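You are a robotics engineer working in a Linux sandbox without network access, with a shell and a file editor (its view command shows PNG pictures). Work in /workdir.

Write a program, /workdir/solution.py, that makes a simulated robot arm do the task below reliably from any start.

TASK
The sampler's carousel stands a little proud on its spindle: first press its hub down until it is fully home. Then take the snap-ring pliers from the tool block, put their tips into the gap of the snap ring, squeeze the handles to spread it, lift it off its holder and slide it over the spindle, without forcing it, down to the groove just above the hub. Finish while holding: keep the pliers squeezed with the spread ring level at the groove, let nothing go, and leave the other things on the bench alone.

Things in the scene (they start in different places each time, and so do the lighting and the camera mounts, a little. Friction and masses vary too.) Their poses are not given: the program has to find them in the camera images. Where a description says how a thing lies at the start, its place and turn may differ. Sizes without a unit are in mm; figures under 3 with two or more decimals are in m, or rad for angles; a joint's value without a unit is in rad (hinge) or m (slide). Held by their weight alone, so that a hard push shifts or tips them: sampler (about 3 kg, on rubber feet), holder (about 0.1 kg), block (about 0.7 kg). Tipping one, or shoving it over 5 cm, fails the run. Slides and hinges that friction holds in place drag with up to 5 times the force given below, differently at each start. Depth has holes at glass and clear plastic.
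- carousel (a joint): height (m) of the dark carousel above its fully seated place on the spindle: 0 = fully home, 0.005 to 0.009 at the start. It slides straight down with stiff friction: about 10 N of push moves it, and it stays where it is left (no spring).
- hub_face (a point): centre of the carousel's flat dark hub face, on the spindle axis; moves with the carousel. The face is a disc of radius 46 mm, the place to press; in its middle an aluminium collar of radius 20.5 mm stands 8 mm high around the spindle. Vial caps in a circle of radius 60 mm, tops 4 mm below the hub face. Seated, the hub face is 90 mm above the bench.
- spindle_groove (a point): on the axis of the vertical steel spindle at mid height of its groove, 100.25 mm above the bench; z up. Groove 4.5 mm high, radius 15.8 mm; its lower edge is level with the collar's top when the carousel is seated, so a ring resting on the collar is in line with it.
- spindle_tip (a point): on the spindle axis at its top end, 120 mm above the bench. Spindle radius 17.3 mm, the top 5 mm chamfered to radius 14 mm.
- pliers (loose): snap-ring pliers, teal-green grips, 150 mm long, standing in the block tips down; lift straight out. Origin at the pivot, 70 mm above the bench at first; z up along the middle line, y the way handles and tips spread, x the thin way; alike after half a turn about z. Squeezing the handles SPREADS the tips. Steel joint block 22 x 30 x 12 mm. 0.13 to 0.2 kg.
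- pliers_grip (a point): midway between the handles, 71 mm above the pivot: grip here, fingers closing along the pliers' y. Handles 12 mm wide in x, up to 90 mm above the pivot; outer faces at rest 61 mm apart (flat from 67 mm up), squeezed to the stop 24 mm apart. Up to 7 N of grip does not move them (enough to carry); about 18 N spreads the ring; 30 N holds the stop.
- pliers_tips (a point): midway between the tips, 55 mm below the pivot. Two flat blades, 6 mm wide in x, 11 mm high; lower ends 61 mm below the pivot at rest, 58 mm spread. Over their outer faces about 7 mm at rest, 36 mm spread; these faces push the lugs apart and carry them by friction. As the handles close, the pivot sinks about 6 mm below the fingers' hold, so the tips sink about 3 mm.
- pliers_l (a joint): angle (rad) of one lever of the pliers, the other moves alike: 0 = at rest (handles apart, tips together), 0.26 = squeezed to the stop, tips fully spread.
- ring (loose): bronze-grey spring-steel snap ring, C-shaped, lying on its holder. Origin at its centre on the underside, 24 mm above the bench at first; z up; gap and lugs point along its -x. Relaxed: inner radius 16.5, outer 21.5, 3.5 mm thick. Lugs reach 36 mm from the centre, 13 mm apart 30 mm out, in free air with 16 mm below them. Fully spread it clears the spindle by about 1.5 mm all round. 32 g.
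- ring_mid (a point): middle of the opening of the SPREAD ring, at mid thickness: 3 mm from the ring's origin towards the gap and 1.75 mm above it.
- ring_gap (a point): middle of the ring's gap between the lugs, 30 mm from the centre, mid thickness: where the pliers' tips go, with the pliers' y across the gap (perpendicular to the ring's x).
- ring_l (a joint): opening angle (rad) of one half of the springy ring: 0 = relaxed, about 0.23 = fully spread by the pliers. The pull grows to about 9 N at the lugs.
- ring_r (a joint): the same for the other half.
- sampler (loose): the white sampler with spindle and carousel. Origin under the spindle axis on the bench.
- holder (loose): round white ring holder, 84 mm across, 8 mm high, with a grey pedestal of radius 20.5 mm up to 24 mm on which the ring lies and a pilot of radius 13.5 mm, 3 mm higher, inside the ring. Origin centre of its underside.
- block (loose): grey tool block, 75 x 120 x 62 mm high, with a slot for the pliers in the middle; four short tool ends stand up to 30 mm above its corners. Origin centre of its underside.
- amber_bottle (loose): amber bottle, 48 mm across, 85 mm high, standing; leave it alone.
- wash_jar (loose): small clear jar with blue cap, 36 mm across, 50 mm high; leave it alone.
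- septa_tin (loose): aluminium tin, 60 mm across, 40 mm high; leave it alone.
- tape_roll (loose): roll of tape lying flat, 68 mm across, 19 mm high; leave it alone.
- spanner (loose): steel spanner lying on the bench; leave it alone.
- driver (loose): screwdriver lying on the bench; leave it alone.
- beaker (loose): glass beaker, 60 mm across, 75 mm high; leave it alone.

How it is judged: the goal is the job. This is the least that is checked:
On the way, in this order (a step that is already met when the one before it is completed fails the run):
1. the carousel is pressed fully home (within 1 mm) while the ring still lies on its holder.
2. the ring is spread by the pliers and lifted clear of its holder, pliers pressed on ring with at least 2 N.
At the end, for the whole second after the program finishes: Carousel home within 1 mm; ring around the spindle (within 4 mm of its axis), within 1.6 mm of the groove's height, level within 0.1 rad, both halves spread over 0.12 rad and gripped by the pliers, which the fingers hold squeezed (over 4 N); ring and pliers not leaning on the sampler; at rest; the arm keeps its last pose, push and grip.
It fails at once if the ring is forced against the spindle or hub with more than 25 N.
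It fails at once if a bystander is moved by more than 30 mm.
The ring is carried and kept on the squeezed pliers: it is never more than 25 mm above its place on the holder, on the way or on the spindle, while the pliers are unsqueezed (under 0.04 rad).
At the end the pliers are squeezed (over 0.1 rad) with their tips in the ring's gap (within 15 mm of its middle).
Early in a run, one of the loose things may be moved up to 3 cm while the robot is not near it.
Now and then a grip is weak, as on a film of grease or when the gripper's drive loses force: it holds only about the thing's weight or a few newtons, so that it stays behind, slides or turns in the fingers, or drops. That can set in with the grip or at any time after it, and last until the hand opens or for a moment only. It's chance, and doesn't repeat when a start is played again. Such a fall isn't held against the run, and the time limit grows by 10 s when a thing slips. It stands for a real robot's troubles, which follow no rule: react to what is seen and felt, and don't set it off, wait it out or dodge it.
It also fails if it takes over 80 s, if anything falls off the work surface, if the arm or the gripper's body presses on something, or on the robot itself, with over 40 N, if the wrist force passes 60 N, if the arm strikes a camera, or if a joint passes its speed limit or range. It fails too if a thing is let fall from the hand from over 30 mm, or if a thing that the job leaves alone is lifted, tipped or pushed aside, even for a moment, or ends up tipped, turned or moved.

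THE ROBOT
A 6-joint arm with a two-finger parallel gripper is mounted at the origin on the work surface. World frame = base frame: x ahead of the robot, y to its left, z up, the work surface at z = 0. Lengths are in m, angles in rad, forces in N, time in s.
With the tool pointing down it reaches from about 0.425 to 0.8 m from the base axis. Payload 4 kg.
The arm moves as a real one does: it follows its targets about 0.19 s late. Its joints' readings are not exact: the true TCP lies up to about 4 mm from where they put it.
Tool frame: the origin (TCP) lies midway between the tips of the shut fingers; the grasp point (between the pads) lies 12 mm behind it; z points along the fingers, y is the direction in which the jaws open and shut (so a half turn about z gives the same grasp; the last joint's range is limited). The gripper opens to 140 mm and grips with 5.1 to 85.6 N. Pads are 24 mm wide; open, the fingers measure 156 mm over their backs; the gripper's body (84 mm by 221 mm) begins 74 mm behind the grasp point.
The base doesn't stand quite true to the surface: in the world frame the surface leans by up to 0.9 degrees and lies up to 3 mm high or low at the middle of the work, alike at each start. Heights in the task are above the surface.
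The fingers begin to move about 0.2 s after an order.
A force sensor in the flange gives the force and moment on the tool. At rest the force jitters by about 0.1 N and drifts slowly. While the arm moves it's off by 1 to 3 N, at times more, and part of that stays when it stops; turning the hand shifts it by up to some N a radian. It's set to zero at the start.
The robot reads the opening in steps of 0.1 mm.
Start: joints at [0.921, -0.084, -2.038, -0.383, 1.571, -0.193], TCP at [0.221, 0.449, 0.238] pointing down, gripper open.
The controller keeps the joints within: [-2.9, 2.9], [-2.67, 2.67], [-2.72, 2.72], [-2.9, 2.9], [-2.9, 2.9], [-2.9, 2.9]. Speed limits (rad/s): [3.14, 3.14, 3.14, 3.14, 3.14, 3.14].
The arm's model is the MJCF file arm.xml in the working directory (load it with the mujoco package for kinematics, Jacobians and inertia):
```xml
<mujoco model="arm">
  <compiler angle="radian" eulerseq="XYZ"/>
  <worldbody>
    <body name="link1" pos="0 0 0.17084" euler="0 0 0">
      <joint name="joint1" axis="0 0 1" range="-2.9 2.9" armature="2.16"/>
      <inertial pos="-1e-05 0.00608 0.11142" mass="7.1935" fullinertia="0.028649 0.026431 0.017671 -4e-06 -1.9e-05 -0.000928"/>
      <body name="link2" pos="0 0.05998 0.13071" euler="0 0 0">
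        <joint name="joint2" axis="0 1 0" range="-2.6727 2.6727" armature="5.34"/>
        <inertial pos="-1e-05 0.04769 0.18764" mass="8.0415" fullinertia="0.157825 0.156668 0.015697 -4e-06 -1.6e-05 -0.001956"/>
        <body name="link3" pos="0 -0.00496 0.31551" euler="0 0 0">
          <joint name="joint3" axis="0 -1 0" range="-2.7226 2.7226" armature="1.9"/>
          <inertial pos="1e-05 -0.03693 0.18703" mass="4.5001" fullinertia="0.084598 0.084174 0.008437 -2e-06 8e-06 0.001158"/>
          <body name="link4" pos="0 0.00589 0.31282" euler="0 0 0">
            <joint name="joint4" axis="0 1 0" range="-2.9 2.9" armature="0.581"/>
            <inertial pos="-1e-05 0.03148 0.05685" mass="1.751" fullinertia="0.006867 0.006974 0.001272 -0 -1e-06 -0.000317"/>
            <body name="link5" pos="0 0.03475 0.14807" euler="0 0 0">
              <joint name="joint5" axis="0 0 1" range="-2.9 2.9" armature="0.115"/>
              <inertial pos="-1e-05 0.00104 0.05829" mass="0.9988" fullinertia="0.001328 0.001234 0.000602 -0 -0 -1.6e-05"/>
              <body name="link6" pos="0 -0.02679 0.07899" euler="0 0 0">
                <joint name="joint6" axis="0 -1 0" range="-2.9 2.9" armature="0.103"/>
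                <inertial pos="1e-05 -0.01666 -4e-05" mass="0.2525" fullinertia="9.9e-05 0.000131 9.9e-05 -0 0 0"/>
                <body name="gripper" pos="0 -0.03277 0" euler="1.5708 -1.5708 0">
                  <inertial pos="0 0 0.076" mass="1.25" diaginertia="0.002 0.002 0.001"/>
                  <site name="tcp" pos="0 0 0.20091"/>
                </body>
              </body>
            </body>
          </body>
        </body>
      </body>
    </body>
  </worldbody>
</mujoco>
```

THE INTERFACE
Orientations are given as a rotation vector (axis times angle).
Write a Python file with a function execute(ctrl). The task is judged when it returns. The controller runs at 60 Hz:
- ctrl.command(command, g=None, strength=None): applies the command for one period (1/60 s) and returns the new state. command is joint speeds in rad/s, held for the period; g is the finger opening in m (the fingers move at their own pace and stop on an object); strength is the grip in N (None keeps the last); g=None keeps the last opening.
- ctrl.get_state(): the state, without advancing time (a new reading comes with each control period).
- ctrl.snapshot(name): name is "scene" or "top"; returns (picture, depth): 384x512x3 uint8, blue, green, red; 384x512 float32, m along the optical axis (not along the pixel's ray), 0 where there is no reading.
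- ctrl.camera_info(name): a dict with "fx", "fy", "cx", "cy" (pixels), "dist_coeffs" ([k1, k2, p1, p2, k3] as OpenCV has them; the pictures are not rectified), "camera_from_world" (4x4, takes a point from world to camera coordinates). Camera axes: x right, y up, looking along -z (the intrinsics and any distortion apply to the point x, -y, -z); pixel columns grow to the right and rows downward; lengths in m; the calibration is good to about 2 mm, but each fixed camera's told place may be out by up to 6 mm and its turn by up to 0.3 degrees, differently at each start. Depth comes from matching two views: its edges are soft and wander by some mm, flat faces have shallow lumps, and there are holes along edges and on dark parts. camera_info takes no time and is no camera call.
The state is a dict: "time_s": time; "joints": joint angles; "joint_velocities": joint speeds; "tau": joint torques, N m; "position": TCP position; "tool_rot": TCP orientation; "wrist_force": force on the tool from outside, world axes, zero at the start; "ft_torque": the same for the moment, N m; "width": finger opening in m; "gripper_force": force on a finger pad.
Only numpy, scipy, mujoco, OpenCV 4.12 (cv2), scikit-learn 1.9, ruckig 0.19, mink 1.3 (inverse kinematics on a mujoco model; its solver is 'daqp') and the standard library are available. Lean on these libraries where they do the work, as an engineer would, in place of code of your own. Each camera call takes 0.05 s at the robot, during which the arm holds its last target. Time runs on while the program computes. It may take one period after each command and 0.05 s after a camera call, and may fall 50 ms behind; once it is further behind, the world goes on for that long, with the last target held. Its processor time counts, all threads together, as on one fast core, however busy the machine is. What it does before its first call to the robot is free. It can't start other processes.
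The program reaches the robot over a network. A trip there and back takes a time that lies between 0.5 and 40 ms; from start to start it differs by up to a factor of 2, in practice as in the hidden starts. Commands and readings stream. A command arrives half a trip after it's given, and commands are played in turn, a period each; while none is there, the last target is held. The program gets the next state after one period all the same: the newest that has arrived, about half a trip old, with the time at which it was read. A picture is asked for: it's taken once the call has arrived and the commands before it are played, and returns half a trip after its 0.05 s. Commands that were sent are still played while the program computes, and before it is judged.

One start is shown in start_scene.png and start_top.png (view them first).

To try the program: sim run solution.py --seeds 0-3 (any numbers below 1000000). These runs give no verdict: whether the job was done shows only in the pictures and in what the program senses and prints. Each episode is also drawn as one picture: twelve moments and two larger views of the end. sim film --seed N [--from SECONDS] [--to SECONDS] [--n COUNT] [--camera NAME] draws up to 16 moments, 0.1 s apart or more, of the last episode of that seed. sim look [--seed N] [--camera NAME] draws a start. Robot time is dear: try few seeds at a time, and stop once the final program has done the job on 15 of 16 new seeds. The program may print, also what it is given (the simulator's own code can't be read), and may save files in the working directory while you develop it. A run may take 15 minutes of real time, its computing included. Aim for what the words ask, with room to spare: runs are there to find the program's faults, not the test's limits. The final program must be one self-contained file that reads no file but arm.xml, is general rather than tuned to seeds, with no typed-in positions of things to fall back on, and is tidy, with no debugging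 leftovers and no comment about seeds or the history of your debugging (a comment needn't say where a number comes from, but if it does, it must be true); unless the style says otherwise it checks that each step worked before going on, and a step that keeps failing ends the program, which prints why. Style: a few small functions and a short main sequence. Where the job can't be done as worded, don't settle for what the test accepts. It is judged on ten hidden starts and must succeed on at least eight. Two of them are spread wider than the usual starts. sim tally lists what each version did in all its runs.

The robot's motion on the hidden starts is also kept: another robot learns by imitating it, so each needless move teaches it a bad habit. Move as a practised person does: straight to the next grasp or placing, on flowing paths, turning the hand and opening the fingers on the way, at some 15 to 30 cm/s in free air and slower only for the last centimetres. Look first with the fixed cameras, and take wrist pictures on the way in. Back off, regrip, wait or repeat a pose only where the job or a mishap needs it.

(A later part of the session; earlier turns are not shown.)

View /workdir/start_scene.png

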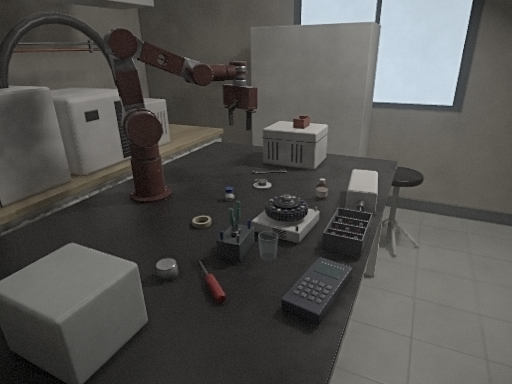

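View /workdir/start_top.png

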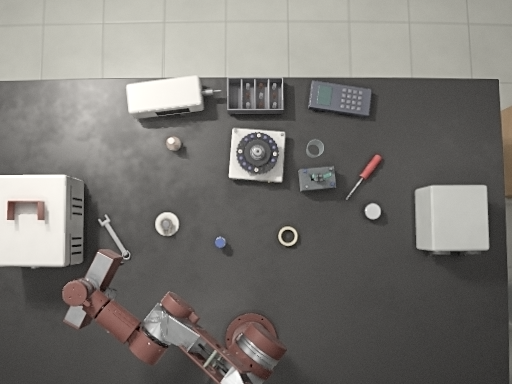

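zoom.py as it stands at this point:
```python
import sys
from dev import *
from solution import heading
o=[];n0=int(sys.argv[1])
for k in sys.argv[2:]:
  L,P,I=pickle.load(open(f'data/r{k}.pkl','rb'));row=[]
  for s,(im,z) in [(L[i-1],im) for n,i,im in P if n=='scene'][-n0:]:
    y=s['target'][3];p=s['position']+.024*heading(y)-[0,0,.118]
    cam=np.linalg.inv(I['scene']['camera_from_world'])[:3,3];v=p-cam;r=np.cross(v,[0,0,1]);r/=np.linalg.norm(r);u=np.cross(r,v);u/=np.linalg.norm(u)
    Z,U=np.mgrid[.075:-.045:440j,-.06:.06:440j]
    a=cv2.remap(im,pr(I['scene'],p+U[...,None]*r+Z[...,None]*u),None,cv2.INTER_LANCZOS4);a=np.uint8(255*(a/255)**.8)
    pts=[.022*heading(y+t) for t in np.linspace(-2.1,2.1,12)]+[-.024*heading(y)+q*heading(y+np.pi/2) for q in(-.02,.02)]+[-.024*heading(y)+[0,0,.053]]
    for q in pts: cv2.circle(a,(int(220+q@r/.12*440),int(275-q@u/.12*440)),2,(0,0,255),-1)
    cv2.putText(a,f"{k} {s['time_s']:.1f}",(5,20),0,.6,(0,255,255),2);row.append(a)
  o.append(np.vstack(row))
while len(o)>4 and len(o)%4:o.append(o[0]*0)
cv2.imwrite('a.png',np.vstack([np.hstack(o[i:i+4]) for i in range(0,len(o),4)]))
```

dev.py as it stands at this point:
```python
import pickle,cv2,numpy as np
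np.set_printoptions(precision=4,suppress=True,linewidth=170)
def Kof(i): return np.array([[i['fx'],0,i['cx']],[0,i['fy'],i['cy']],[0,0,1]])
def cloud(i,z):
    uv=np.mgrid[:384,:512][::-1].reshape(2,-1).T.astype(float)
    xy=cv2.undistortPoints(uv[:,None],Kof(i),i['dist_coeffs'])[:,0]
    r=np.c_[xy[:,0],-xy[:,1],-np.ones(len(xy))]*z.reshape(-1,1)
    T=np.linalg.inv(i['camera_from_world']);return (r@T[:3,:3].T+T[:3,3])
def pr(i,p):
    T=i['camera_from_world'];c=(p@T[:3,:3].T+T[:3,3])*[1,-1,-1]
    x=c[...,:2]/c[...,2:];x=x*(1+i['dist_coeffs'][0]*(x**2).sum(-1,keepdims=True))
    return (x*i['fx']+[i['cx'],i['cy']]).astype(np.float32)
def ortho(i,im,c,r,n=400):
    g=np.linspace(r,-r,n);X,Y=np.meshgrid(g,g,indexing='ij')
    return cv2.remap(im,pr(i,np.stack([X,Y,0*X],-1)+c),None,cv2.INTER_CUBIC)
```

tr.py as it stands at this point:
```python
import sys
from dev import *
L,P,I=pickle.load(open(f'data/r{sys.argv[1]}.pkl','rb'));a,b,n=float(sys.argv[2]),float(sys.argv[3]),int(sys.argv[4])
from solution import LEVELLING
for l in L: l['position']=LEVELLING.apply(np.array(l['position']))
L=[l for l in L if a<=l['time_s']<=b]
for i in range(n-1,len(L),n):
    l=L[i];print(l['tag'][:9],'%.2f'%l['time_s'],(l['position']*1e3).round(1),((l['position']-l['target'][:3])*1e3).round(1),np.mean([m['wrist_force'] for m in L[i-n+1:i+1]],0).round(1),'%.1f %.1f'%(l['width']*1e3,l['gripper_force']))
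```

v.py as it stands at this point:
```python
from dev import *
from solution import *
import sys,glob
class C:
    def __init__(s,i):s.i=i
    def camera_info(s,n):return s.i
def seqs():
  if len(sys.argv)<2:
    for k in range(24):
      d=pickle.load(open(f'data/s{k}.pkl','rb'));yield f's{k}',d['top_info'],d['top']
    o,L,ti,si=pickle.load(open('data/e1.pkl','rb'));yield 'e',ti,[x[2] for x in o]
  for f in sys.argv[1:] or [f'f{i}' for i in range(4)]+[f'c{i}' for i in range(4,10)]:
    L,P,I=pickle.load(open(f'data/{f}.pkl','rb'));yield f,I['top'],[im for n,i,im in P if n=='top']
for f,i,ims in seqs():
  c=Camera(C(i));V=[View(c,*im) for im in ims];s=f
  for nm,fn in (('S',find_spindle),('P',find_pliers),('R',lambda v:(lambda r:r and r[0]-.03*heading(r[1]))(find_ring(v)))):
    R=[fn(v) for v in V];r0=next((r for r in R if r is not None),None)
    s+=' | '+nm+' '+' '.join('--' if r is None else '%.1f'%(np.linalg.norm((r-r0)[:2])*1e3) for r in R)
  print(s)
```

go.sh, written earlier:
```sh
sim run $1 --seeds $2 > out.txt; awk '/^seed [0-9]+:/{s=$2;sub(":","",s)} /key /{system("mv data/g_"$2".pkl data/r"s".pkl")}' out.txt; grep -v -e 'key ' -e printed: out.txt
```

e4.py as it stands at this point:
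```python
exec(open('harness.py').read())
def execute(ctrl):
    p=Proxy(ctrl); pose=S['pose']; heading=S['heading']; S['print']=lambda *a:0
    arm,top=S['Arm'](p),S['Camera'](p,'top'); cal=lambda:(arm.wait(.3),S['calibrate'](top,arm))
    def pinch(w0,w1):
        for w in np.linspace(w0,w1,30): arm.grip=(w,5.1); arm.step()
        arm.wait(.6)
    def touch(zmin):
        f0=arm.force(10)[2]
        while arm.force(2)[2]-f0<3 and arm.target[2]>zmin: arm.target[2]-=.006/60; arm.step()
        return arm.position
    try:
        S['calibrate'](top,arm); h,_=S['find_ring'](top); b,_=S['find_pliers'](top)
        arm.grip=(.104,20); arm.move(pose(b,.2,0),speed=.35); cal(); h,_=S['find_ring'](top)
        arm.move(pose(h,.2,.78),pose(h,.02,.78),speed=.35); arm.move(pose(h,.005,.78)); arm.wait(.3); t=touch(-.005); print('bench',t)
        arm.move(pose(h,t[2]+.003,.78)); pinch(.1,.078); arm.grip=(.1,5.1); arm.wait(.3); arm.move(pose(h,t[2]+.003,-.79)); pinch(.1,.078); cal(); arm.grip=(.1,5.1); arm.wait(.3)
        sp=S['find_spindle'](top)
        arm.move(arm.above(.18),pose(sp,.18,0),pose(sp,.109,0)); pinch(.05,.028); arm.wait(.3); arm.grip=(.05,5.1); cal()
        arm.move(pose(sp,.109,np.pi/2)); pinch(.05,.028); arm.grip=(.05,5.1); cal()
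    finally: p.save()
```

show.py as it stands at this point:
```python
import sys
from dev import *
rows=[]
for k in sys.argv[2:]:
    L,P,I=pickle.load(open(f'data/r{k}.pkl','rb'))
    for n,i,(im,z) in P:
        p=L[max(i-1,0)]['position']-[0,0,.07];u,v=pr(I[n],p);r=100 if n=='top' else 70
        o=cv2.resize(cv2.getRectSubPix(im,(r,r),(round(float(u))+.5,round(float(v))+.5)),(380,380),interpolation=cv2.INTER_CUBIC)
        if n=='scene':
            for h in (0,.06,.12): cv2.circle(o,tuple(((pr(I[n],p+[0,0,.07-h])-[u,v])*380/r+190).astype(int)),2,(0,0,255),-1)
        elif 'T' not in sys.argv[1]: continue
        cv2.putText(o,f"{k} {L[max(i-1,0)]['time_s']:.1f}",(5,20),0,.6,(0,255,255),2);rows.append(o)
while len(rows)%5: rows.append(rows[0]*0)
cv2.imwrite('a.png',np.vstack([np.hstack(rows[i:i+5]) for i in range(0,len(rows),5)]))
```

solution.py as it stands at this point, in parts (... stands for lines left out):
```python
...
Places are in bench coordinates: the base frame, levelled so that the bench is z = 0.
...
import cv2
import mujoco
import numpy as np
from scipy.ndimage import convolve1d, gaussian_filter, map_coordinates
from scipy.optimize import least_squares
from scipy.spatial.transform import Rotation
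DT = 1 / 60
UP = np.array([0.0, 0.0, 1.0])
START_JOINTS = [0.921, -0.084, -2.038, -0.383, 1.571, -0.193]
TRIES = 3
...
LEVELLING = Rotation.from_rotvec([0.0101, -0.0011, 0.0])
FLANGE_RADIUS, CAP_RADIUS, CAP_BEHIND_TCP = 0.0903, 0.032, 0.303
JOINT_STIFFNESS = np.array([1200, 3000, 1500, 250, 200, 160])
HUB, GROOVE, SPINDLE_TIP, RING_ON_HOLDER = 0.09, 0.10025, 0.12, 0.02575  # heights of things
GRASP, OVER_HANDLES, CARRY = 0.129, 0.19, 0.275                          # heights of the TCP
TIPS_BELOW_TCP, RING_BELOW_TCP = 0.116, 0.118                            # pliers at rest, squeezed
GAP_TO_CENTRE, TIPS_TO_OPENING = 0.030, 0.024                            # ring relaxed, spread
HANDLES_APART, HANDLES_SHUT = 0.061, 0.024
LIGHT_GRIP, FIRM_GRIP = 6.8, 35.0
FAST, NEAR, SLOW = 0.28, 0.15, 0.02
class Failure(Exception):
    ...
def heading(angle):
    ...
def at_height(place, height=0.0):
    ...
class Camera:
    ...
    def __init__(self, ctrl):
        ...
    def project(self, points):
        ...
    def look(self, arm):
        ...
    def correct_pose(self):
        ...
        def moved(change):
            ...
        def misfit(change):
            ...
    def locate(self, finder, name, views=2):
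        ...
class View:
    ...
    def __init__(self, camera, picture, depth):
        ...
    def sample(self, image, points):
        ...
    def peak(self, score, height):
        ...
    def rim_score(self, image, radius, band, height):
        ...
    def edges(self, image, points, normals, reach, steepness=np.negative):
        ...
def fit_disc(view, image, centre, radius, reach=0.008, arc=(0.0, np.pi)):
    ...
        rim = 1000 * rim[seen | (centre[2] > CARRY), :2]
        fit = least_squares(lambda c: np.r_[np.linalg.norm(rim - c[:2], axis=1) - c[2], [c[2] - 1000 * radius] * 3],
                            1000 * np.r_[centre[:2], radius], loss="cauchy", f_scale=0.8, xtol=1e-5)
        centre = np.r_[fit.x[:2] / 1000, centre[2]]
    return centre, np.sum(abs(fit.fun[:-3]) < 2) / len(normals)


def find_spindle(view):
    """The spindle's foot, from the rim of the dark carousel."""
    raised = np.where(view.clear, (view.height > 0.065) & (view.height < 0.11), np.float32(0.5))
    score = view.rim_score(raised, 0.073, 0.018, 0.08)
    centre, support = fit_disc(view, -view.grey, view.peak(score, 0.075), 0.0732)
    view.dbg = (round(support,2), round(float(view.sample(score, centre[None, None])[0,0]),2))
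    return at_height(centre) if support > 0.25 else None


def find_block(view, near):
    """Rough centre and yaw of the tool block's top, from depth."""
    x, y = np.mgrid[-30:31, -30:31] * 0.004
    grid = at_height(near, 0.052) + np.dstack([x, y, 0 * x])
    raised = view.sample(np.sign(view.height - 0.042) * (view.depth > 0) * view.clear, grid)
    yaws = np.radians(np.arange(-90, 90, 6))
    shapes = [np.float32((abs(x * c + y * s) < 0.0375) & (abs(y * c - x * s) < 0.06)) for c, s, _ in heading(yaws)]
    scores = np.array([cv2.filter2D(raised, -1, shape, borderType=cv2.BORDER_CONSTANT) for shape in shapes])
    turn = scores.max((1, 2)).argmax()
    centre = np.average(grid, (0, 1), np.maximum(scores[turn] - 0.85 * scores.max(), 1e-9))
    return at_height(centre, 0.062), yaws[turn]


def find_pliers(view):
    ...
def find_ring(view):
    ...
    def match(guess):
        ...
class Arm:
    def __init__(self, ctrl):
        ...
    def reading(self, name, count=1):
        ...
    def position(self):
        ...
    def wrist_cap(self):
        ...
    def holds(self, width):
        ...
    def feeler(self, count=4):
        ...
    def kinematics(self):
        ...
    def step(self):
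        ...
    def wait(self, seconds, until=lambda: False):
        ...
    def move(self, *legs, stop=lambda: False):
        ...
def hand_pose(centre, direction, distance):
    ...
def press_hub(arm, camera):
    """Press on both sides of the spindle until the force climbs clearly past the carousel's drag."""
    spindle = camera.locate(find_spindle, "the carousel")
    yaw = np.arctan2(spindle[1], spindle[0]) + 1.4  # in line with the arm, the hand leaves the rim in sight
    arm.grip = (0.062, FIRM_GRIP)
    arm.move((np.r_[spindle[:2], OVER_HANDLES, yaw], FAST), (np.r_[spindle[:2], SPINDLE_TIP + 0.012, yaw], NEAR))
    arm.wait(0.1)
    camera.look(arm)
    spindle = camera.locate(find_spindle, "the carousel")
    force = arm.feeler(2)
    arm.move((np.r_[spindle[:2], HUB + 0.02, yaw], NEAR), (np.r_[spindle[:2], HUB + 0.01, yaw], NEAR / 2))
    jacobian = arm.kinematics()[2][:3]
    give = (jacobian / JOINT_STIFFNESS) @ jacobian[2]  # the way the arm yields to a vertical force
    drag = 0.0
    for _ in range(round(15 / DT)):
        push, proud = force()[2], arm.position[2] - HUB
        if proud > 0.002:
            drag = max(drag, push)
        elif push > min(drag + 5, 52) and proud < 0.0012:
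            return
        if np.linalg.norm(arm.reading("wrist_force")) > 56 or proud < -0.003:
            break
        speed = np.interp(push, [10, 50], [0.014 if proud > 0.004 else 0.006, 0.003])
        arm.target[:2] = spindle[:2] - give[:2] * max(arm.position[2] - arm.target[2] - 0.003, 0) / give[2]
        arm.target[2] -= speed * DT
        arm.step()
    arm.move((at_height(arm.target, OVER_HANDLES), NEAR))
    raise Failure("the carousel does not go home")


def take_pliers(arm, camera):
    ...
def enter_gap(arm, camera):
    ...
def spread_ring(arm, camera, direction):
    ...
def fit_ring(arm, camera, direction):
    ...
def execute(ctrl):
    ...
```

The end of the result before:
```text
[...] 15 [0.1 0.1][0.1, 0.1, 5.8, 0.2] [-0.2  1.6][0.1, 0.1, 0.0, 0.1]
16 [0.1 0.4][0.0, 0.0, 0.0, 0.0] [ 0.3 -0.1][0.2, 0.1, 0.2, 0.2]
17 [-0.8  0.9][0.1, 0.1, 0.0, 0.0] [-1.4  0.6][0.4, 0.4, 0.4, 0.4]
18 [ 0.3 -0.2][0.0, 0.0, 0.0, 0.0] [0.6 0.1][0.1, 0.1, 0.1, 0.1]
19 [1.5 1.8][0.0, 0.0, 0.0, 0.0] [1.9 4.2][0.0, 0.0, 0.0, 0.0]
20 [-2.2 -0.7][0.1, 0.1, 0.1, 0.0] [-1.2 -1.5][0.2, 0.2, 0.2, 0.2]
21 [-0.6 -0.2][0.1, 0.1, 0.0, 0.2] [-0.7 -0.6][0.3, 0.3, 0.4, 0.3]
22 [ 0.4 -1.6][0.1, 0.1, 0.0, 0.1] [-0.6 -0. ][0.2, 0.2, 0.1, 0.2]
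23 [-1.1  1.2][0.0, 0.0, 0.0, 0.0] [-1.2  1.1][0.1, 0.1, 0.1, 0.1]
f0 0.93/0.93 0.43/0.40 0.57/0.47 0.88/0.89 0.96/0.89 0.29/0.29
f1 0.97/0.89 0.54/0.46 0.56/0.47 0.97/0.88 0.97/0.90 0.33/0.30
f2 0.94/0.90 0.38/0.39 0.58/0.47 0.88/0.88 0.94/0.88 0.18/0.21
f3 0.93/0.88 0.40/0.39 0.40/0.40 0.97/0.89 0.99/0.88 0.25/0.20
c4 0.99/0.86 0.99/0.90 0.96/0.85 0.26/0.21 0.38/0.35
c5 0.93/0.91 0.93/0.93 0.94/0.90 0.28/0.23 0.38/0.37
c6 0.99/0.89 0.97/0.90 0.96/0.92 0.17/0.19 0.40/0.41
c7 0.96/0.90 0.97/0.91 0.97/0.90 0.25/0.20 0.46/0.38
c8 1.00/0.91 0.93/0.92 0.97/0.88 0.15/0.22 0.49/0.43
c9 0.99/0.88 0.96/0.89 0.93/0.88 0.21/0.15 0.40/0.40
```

```bash
cd /workdir; python - <<'E'
s=open('solution.py').read()
def rep(a,b):
    global s
    assert a in s,a
    s=s.replace(a,b)
a=s.index("def find_spindle");b=s.index("def find_block")
s=s[:a]+'''def find_spindle(view, near=None):
    """The spindle's foot, from the dark carousel's rim. Near a known place a small part of the rim will do."""
    raised = np.where(view.clear, (view.height > 0.065) & (view.height < 0.11), np.float32(0.5))
    score = view.rim_score(raised, 0.073, 0.018, 0.08)
    if near is not None:
        score *= cv2.circle(np.zeros_like(score), view.camera.project(at_height(near, 0.08)).astype(int), 13, 1, -1)
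    centre, support = fit_disc(view, -view.grey, view.peak(score, 0.075), 0.0732)
    return at_height(centre) if support > (0.55 if near is None else 0.2) else None


'''+s[b:]
rep('''    spindle = camera.locate(find_spindle, "the carousel")
    force''','''    spindle = camera.locate(lambda view: find_spindle(view, spindle), "the carousel under the hand", 1)
    force''')
open('solution.py','w').write(s)
E
cat > t.py <<'E'
exec(open('harness.py').read())
A=[];_A=S['Arm']
class Arm2(_A):
    def __init__(s,c): super().__init__(c); A.append(s)
S['Arm']=Arm2
def execute(ctrl):
    p=Proxy(ctrl)
    try:
        S['execute'](p); arm=A[0]; print('end t',p.log[-1]['time_s'])
        arm.wait(.5); p.snapshot('scene'); p.snapshot('top')
        if arm.holds(.024) and .21<arm.position[2]<.225:
            z0=arm.position[2]; f=arm.feeler(6)
            while f()[2]<1.0 and z0-arm.target[2]<.008: arm.target[2]-=.003/60; arm.step()
            print('PROBE ring mid %.2f, 1 N after %.2f mm'%(z0*1e3-118,(z0-arm.position[2])*1e3))
    finally: p.save()
E
bash go.sh t.py 4-11 | grep -v drawn; python zoom.py 1 4 5 6 7 8 9 10 11
```

View /workdir/a.png

```text
seed 4: ran (23.45 s)
  peaks (forces smoothed over 0.04 s; joint_speed as a share of its limit): {'wrist_N': 24.03, 'joint_speed': 0.32}
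    holding the spread ring at the groove
    end t 20.7
    PROBE ring mid 100.56, 1 N after 1.16 mm
seed 5: ran (22.1 s)
  peaks (forces smoothed over 0.04 s; joint_speed as a share of its limit): {'wrist_N': 25.07, 'joint_speed': 0.63}
    holding the spread ring at the groove
    end t 19.2333
    PROBE ring mid 100.57, 1 N after 1.84 mm
seed 6: ran (22.89 s)
  peaks (forces smoothed over 0.04 s; joint_speed as a share of its limit): {'wrist_N': 28.96, 'joint_speed': 0.5}
    holding the spread ring at the groove
    end t 20.2
    PROBE ring mid 100.45, 1 N after 0.76 mm
seed 7: ran (22.53 s)
  peaks (forces smoothed over 0.04 s; joint_speed as a share of its limit): {'wrist_N': 27.37, 'joint_speed': 0.25}
    holding the spread ring at the groove
    end t 19.875
    PROBE ring mid 100.57, 1 N after 0.80 mm
seed 8: ran (22.34 s)
  peaks (forces smoothed over 0.04 s; joint_speed as a share of its limit): {'wrist_N': 28.85, 'joint_speed': 0.56}
    holding the spread ring at the groove
    end t 19.725
    PROBE ring mid 100.57, 1 N after 0.73 mm
seed 9: ran (21.86 s)
  peaks (forces smoothed over 0.04 s; joint_speed as a share of its limit): {'wrist_N': 31.75, 'joint_speed': 0.58}
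    holding the spread ring at the groove
    end t 18.8167
    PROBE ring mid 100.60, 1 N after 2.34 mm
seed 10: ran (21.74 s)
  peaks (forces smoothed over 0.04 s; joint_speed as a share of its limit): {'wrist_N': 23.18, 'joint_speed': 0.32}
    holding the spread ring at the groove
    end t 19.0333
    PROBE ring mid 100.34, 1 N after 0.47 mm
seed 11: ran (15.74 s)
  peaks (forces smoothed over 0.04 s; joint_speed as a share of its limit): {'wrist_N': 36.06, 'joint_speed': 0.65}
    stopped: the pliers did not catch the ring
    end t 13.7833
8 run
```

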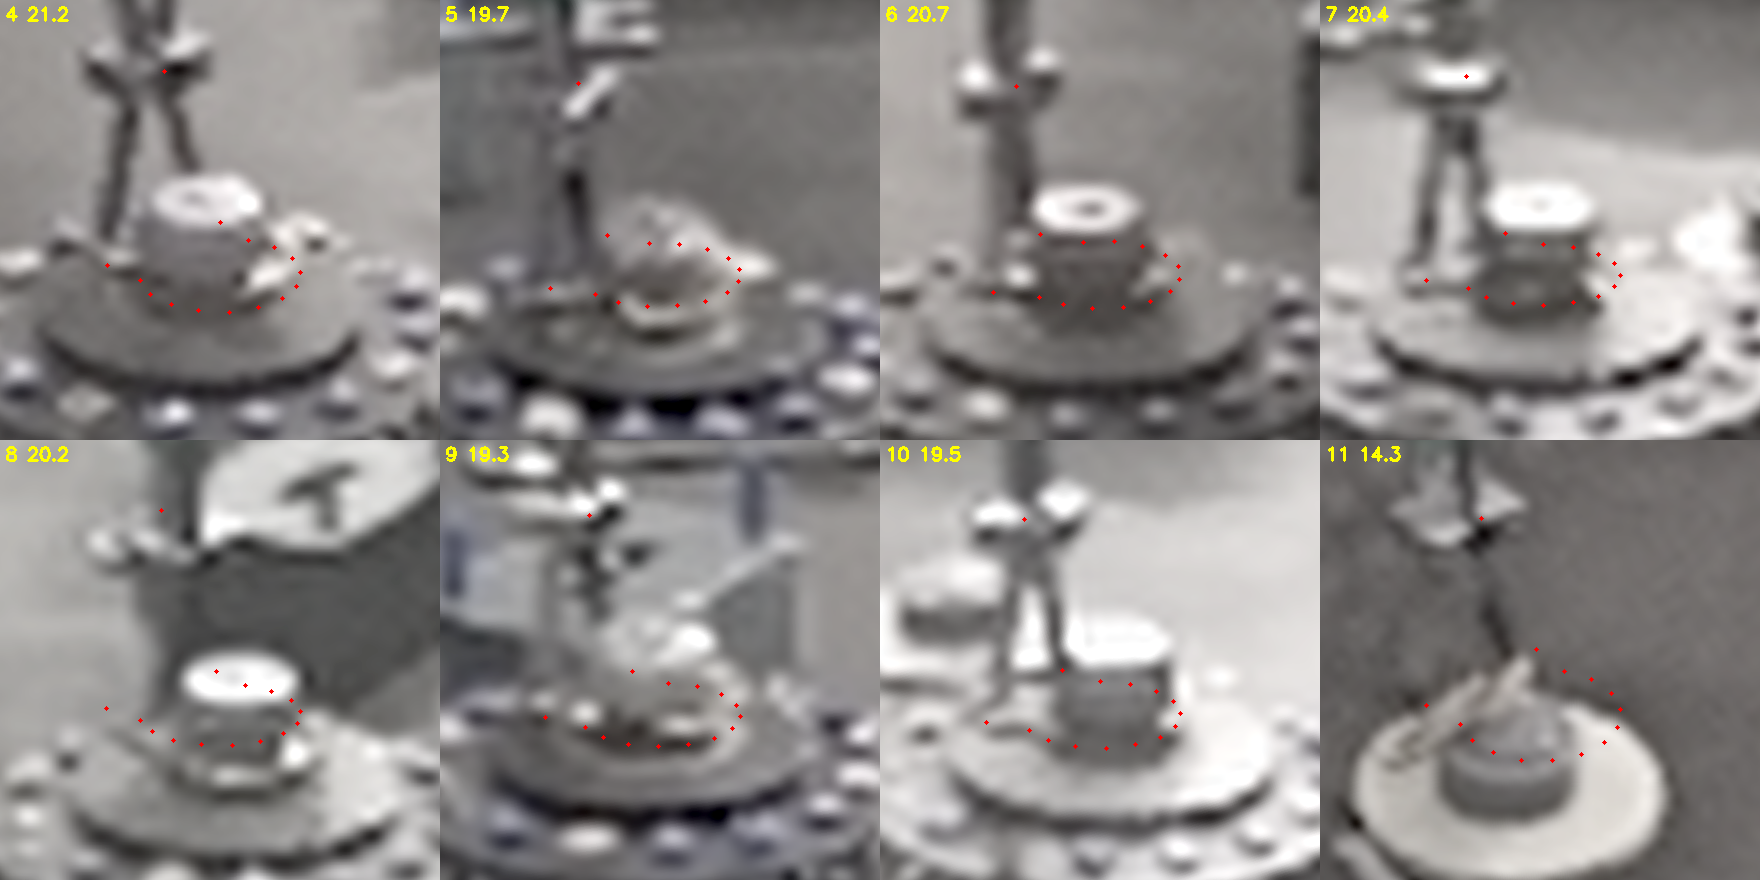

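```bash
cd /workdir; cat > plot.py <<'E'
import sys
from dev import *
from solution import LEVELLING,heading
from scipy.ndimage import uniform_filter1d as uf
o=[]
for k in sys.argv[1:]:
  L,P,I=pickle.load(open(f'data/r{k}.pkl','rb'));L=L[-380:];im=np.full((300,900,3),255,np.uint8)
  F=uf(np.array([l['wrist_force'] for l in L]),6,axis=0);z=np.array([LEVELLING.apply(np.array(l['position']))[2]*1e3-118 for l in L]);y=L[-1]['target'][3]
  i0=np.argmax(z<126);F=(F-F[i0:i0+12].mean(0))@np.array([heading(y),heading(y+np.pi/2),[0,0,1]]).T
  for v in range(-2,3): cv2.line(im,(0,150-50*v),(900,150-50*v),(220,220,220),1)
  for s,c in ((F[:,0],(0,0,255)),(F[:,1],(0,170,0)),(F[:,2],(255,0,0)),((z-99.75)/5-2,(0,0,0)),(np.clip(z-99.75,-9,9)-2,(150,150,150))):
    cv2.polylines(im,[np.c_[np.arange(len(s))*2.35,150-50*s].astype(np.int32)],False,c,1,cv2.LINE_AA)
  cv2.putText(im,k,(5,20),0,.7,(0,0,0),2);o.append(im)
if len(o)%2:o.append(o[0]*0)
cv2.imwrite('b.png',np.vstack([np.hstack(o[i:i+2]) for i in range(0,len(o),2)]))
E
python plot.py 4 5 6 7 8 9 10; python tr.py 11 6.4 9.2 3;  python tr.py 11 11.6 13.9 6; python v.py r4 r5 r6 r7 r8 r9 r10 r11; python show.py T 11
```

View /workdir/b.png

View /workdir/a.png

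```text
take_plie 6.44 [379.8 352.8 186. ] [  6.4 -33.    7.7] [-1.5  1.  -0.6] 90.0 0.0
take_plie 6.49 [377.6 362.5 185. ] [  4.7 -25.4  12.7] [-3.2  1.9 -1. ] 90.0 0.0
take_plie 6.54 [375.7 370.7 182.9] [  2.9 -18.   17.4] [-2.2  2.5 -0. ] 90.0 0.0
take_plie 6.59 [374.4 377.  179.7] [  1.6 -11.8  21.4] [-1.2  2.4  1. ] 90.0 0.0
take_plie 6.64 [373.4 381.5 175.2] [ 0.7 -7.4 24.1] [-1.9  3.3  1. ] 90.0 0.0
take_plie 6.69 [372.9 384.5 169.8] [ 0.1 -4.4 25.3] [-1.5  1.9 -0.2] 90.0 0.0
take_plie 6.74 [372.7 386.4 163.9] [-0.  -2.4 25.1] [0.  2.5 0.2] 90.0 0.0
take_plie 6.79 [372.5 387.4 157.4] [-0.3 -1.4 22.9] [-0.5  2.   0.2] 90.0 0.0
take_plie 6.84 [372.1 387.9 150.6] [-0.7 -1.  19.1] [-0.5  2.7 -0.4] 90.0 0.0
take_plie 6.89 [371.8 388.  144.3] [-0.9 -0.8 14.4] [-0.6  1.9  0.3] 90.0 0.0
take_plie 6.94 [371.6 388.  138.9] [-1.2 -0.8  9.7] [0.4 0.5 0.6] 90.0 0.0
take_plie 6.99 [371.5 388.  134.7] [-1.3 -0.8  5.7] [-0.1  1.  -0.2] 90.0 0.0
take_plie 7.04 [371.5 388.1 131.8] [-1.3 -0.8  2.8] [-1.4  1.5 -0.2] 90.0 0.0
take_plie 7.09 [371.8 388.3 130.4] [-0.9 -0.5  1.4] [-1.2  1.4 -0. ] 90.0 0.0
take_plie 7.14 [372.2 388.7 130. ] [-0.5 -0.2  1. ] [-1.5  1.2  0.3] 90.0 0.0
take_plie 7.19 [372.6 388.9 129.8] [-0.2  0.1  0.8] [-1.8  1.2  0.6] 90.0 0.0
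take_plie 7.24 [372.7 389.1 129.8] [-0.   0.3  0.8] [-1.6  1.2  0.6] 90.0 0.0
take_plie 7.29 [372.8 389.2 129.7] [0.  0.3 0.7] [-1.4  1.2  0.6] 86.3 0.0
look 7.42 [372.8 389.2 129.5] [0.  0.4 0.5] [-1.7  1.5  0.5] 61.8 0.0
take_plie 7.47 [372.8 389.3 129.5] [0.1 0.5 0.5] [-1.2  1.3  0.5] 60.7 6.8
enter_gap 7.53 [372.8 389.3 129.5] [0.1 0.4 0.5] [-1.3  1.4  1.2] 60.7 6.8
enter_gap 7.58 [372.9 389.3 129.5] [0.1 0.5 0.5] [-1.4  1.3  1.4] 60.7 6.8
enter_gap 7.62 [372.9 389.3 129.5] [0.1 0.5 0.4] [-1.4  1.1  1.6] 60.7 6.8
enter_gap 7.67 [372.9 389.3 129.5] [0.1 0.4 0.3] [-1.5  1.2  2. ] 60.7 6.8
enter_gap 7.72 [372.9 389.3 129.5] [0.1 0.5 0.2] [-1.4  1.1  2.1] 60.7 6.8
enter_gap 7.78 [372.8 389.3 129.4] [ 0.1  0.4 -0.1] [-1.3  1.3  2.4] 60.7 6.8
enter_gap 7.83 [372.9 389.3 129.4] [ 0.1  0.4 -0.4] [-1.2  1.1  2.2] 60.7 6.8
enter_gap 7.88 [372.9 389.3 129.5] [ 0.1  0.5 -0.9] [-1.3  1.2  2.2] 60.7 6.8
enter_gap 7.92 [372.9 389.3 129.5] [ 0.1  0.5 -1.8] [-1.3  1.1  2.3] 60.7 6.8
enter_gap 7.97 [372.7 389.3 129.5] [-0.1  0.5 -4.1] [-1.1  1.9  2.5] 60.7 6.8
enter_gap 8.03 [372.4 389.1 129.5] [-0.3  0.3 -8.2] [-0.6  2.3  1.6] 60.7 6.8
enter_gap 8.07 [371.9 388.5 129.5] [ -0.9  -0.4 -14.9] [-0.6  1.7  0.1] 60.7 6.8
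enter_gap 8.12 [371.  387.6 129.8] [ -1.8  -1.3 -23.9] [-0.8  1.  -2.1] 60.7 6.8
enter_gap 8.18 [370.5 387.3 132.3] [ -2.3  -1.5 -33. ] [-0.2  0.8 -3.7] 60.7 6.8
enter_gap 8.22 [370.7 387.5 137.5] [ -2.   -1.4 -40.8] [-1.2  0.9 -3.1] 60.7 6.8
enter_gap 8.28 [371.2 387.6 144.9] [ -1.5  -1.2 -47.1] [-0.8  0.2 -2.5] 60.7 6.8
enter_gap 8.32 [371.4 387.8 153.9] [ -1.4  -1.  -51.9] [ 0.   0.6 -3.2] 60.7 6.8
enter_gap 8.38 [371.5 388.  164.5] [ -1.2  -0.8 -55.1] [-2.  -0.  -2.9] 60.7 6.8
enter_gap 8.43 [371.9 388.3 176.6] [ -0.9  -0.2 -56.5] [-1.9  1.1 -1.9] 60.7 6.8
enter_gap 8.47 [372.3 388.6 189.7] [ -0.7   1.4 -56. ] [-1.1  1.  -2.7] 60.7 6.8
enter_gap 8.53 [372.6 388.8 203.1] [ -0.8   4.7 -53.4] [-0.5  0.7 -3.1] 60.7 6.8
enter_gap 8.57 [372.7 388.7 216.4] [ -1.3  10.2 -48.3] [-1.   0.  -2.2] 60.7 6.8
enter_gap 8.62 [372.7 388.2 229.4] [ -2.2  17.9 -40.9] [-2.   1.1 -1.1] 60.7 6.8
enter_gap 8.68 [373.  386.4 241.5] [ -3.3  26.9 -31.9] [-1.1  2.5  0.3] 60.7 6.8
enter_gap 8.72 [373.6 382.6 251.8] [ -4.2  35.6 -22.9] [-1.8  3.1 -0.4] 60.7 6.8
enter_gap 8.78 [374.2 376.6 259.9] [ -5.1  43.2 -15.1] [-1.5  3.1  0.1] 60.7 6.8
enter_gap 8.82 [375.1 368.5 265.8] [-5.9 48.9 -9.2] [-1.8  1.8  0.5] 60.7 6.8
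enter_gap 8.88 [376.5 358.4 270.1] [-6.1 52.6 -4.9] [-0.7  1.6  1. ] 60.7 6.8
enter_gap 8.93 [377.9 346.8 272.6] [-6.4 54.9 -2.4] [-1.3  1.2  0.7] 60.7 6.8
enter_gap 8.97 [379.3 334.2 273.8] [-6.7 56.1 -1.2] [-2.3  1.  -1. ] 60.7 6.8
enter_gap 9.03 [380.7 321.  274.4] [-6.9 56.7 -0.6] [-1.3  0.2 -1.3] 60.7 6.8
enter_gap 9.07 [382.3 307.5 274.9] [-6.9 57.1 -0.1] [-2.1  0.7 -1. ] 60.7 6.8
enter_gap 9.12 [384.  293.9 275.3] [-6.9 57.4  0.3] [-2.1 -0.  -1.4] 60.7 6.8
enter_gap 9.18 [385.7 280.2 275.5] [-6.9 57.5  0.5] [-1.1  0.2 -1.3] 60.7 6.8
enter_gap 11.69 [ 464.6 -377.7  237. ] [-0.   4.  52.2] [-0.4 -0.2 -0.6] 60.7 6.8
enter_gap 11.79 [ 464.9 -380.1  211.7] [ 0.2  1.7 45.7] [ 1.1  0.4 -0.9] 60.7 6.8
enter_gap 11.89 [ 464.5 -380.4  187. ] [-0.2  1.4 29.6] [-0.7  0.3 -1.3] 60.7 6.8
enter_gap 11.99 [ 463.9 -380.   168.8] [-0.8  1.8 13. ] [-1.7  1.5 -2.4] 60.7 6.8
enter_gap 12.09 [ 463.9 -380.   159.5] [-0.8  1.8  3.8] [-1.2  1.6 -2. ] 60.7 6.8
enter_gap 12.19 [ 464.8 -381.   157.6] [0.1 0.8 2.3] [-0.9  1.3 -1.5] 60.7 6.8
enter_gap 12.29 [ 465.3 -381.8  157.4] [0.6 0.  3.8] [-1.1  0.7 -1. ] 60.7 6.8
enter_gap 12.39 [ 465.2 -381.8  156.2] [ 0.6 -0.1  5.6] [-1.   0.7 -1.1] 60.7 6.8
enter_gap 12.49 [ 465.2 -381.8  153.9] [ 0.5 -0.   7. ] [-1.   1.2 -0.8] 60.7 6.8
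enter_gap 12.59 [ 465.  -381.7  150.7] [0.3 0.  6.8] [-1.3  0.7 -0.9] 60.7 6.8
enter_gap 12.69 [ 464.8 -381.6  147.1] [0.1 0.1 4.9] [-1.3  0.7 -1.7] 60.7 6.8
enter_gap 12.79 [ 464.8 -381.7  144.4] [0.2 0.1 2.6] [-1.   0.8 -1.3] 60.7 6.8
spread_ri 12.89 [ 464.8 -381.6  142.7] [0.  0.2 0.9] [-1.1  1.2 -0.9] 60.0 9.0
spread_ri 12.99 [ 464.8 -381.7  142.1] [-0.3  0.1 -0.3] [-1.5  1.2 -1.2] 56.7 9.4
spread_ri 13.09 [ 464.8 -381.8  142.1] [-0.7  0.1 -0.8] [-1.2  1.4 -1.1] 56.2 9.4
spread_ri 13.19 [ 465.  -381.8  142.2] [-0.9  0.1 -1.2] [-1.4  1.4 -1.2] 53.1 9.7
spread_ri 13.29 [ 465.4 -382.2  142.9] [-0.8 -0.2 -0.9] [-1.6  1.3 -1. ] 47.9 10.0
spread_ri 13.39 [ 465.9 -382.3  143.5] [-0.3 -0.3 -0.3] [-1.2  1.  -1.2] 42.4 10.3
spread_ri 13.49 [ 466.2 -382.1  143.7] [ 0.  -0.2 -0.1] [-1.1  1.  -1.1] 37.0 10.6
spread_ri 13.59 [ 466.2 -381.9  143.6] [ 0.1  0.1 -0.2] [-1.4  1.  -1. ] 31.6 10.9
spread_ri 13.77 [ 466.3 -381.7  143.5] [ 0.1  0.2 -0.2] [-1.4  0.9 -1.6] 22.8 35.0
execute 13.87 [ 466.3 -381.7  143.5] [ 0.2  0.3 -0.2] [-1.6  1.1 -1.8] 22.8 34.9
r4 | S 0.0 -- 17.9 18.4 -- | P 0.0 0.2 -- -- -- | R 0.0 0.8 0.9 -- --
r5 | S 0.0 -- 29.2 29.3 -- | P 0.0 0.1 -- -- -- | R 0.0 0.7 0.4 -- --
r6 | S 0.0 -- 23.7 23.8 -- | P 0.0 0.6 -- -- -- | R 0.0 0.4 0.7 -- --
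r7 | S 0.0 -- 16.1 15.9 -- | P 0.0 0.3 -- -- -- | R 0.0 0.6 0.2 -- --
r8 | S 0.0 -- 15.3 15.3 -- | P 0.0 0.3 -- -- -- | R 0.0 0.6 0.6 -- --
r9 | S 0.0 -- 19.1 18.8 -- | P 0.0 0.1 -- -- -- | R 0.0 0.1 0.3 -- --
r10 | S 0.0 -- 21.0 21.0 -- | P 0.0 0.1 -- -- -- | R 0.0 0.3 0.7 -- --
r11 | S 0.0 -- 26.5 26.5 26.6 | P 0.0 0.1 -- -- -- | R 0.0 0.9 0.8 -- --
```

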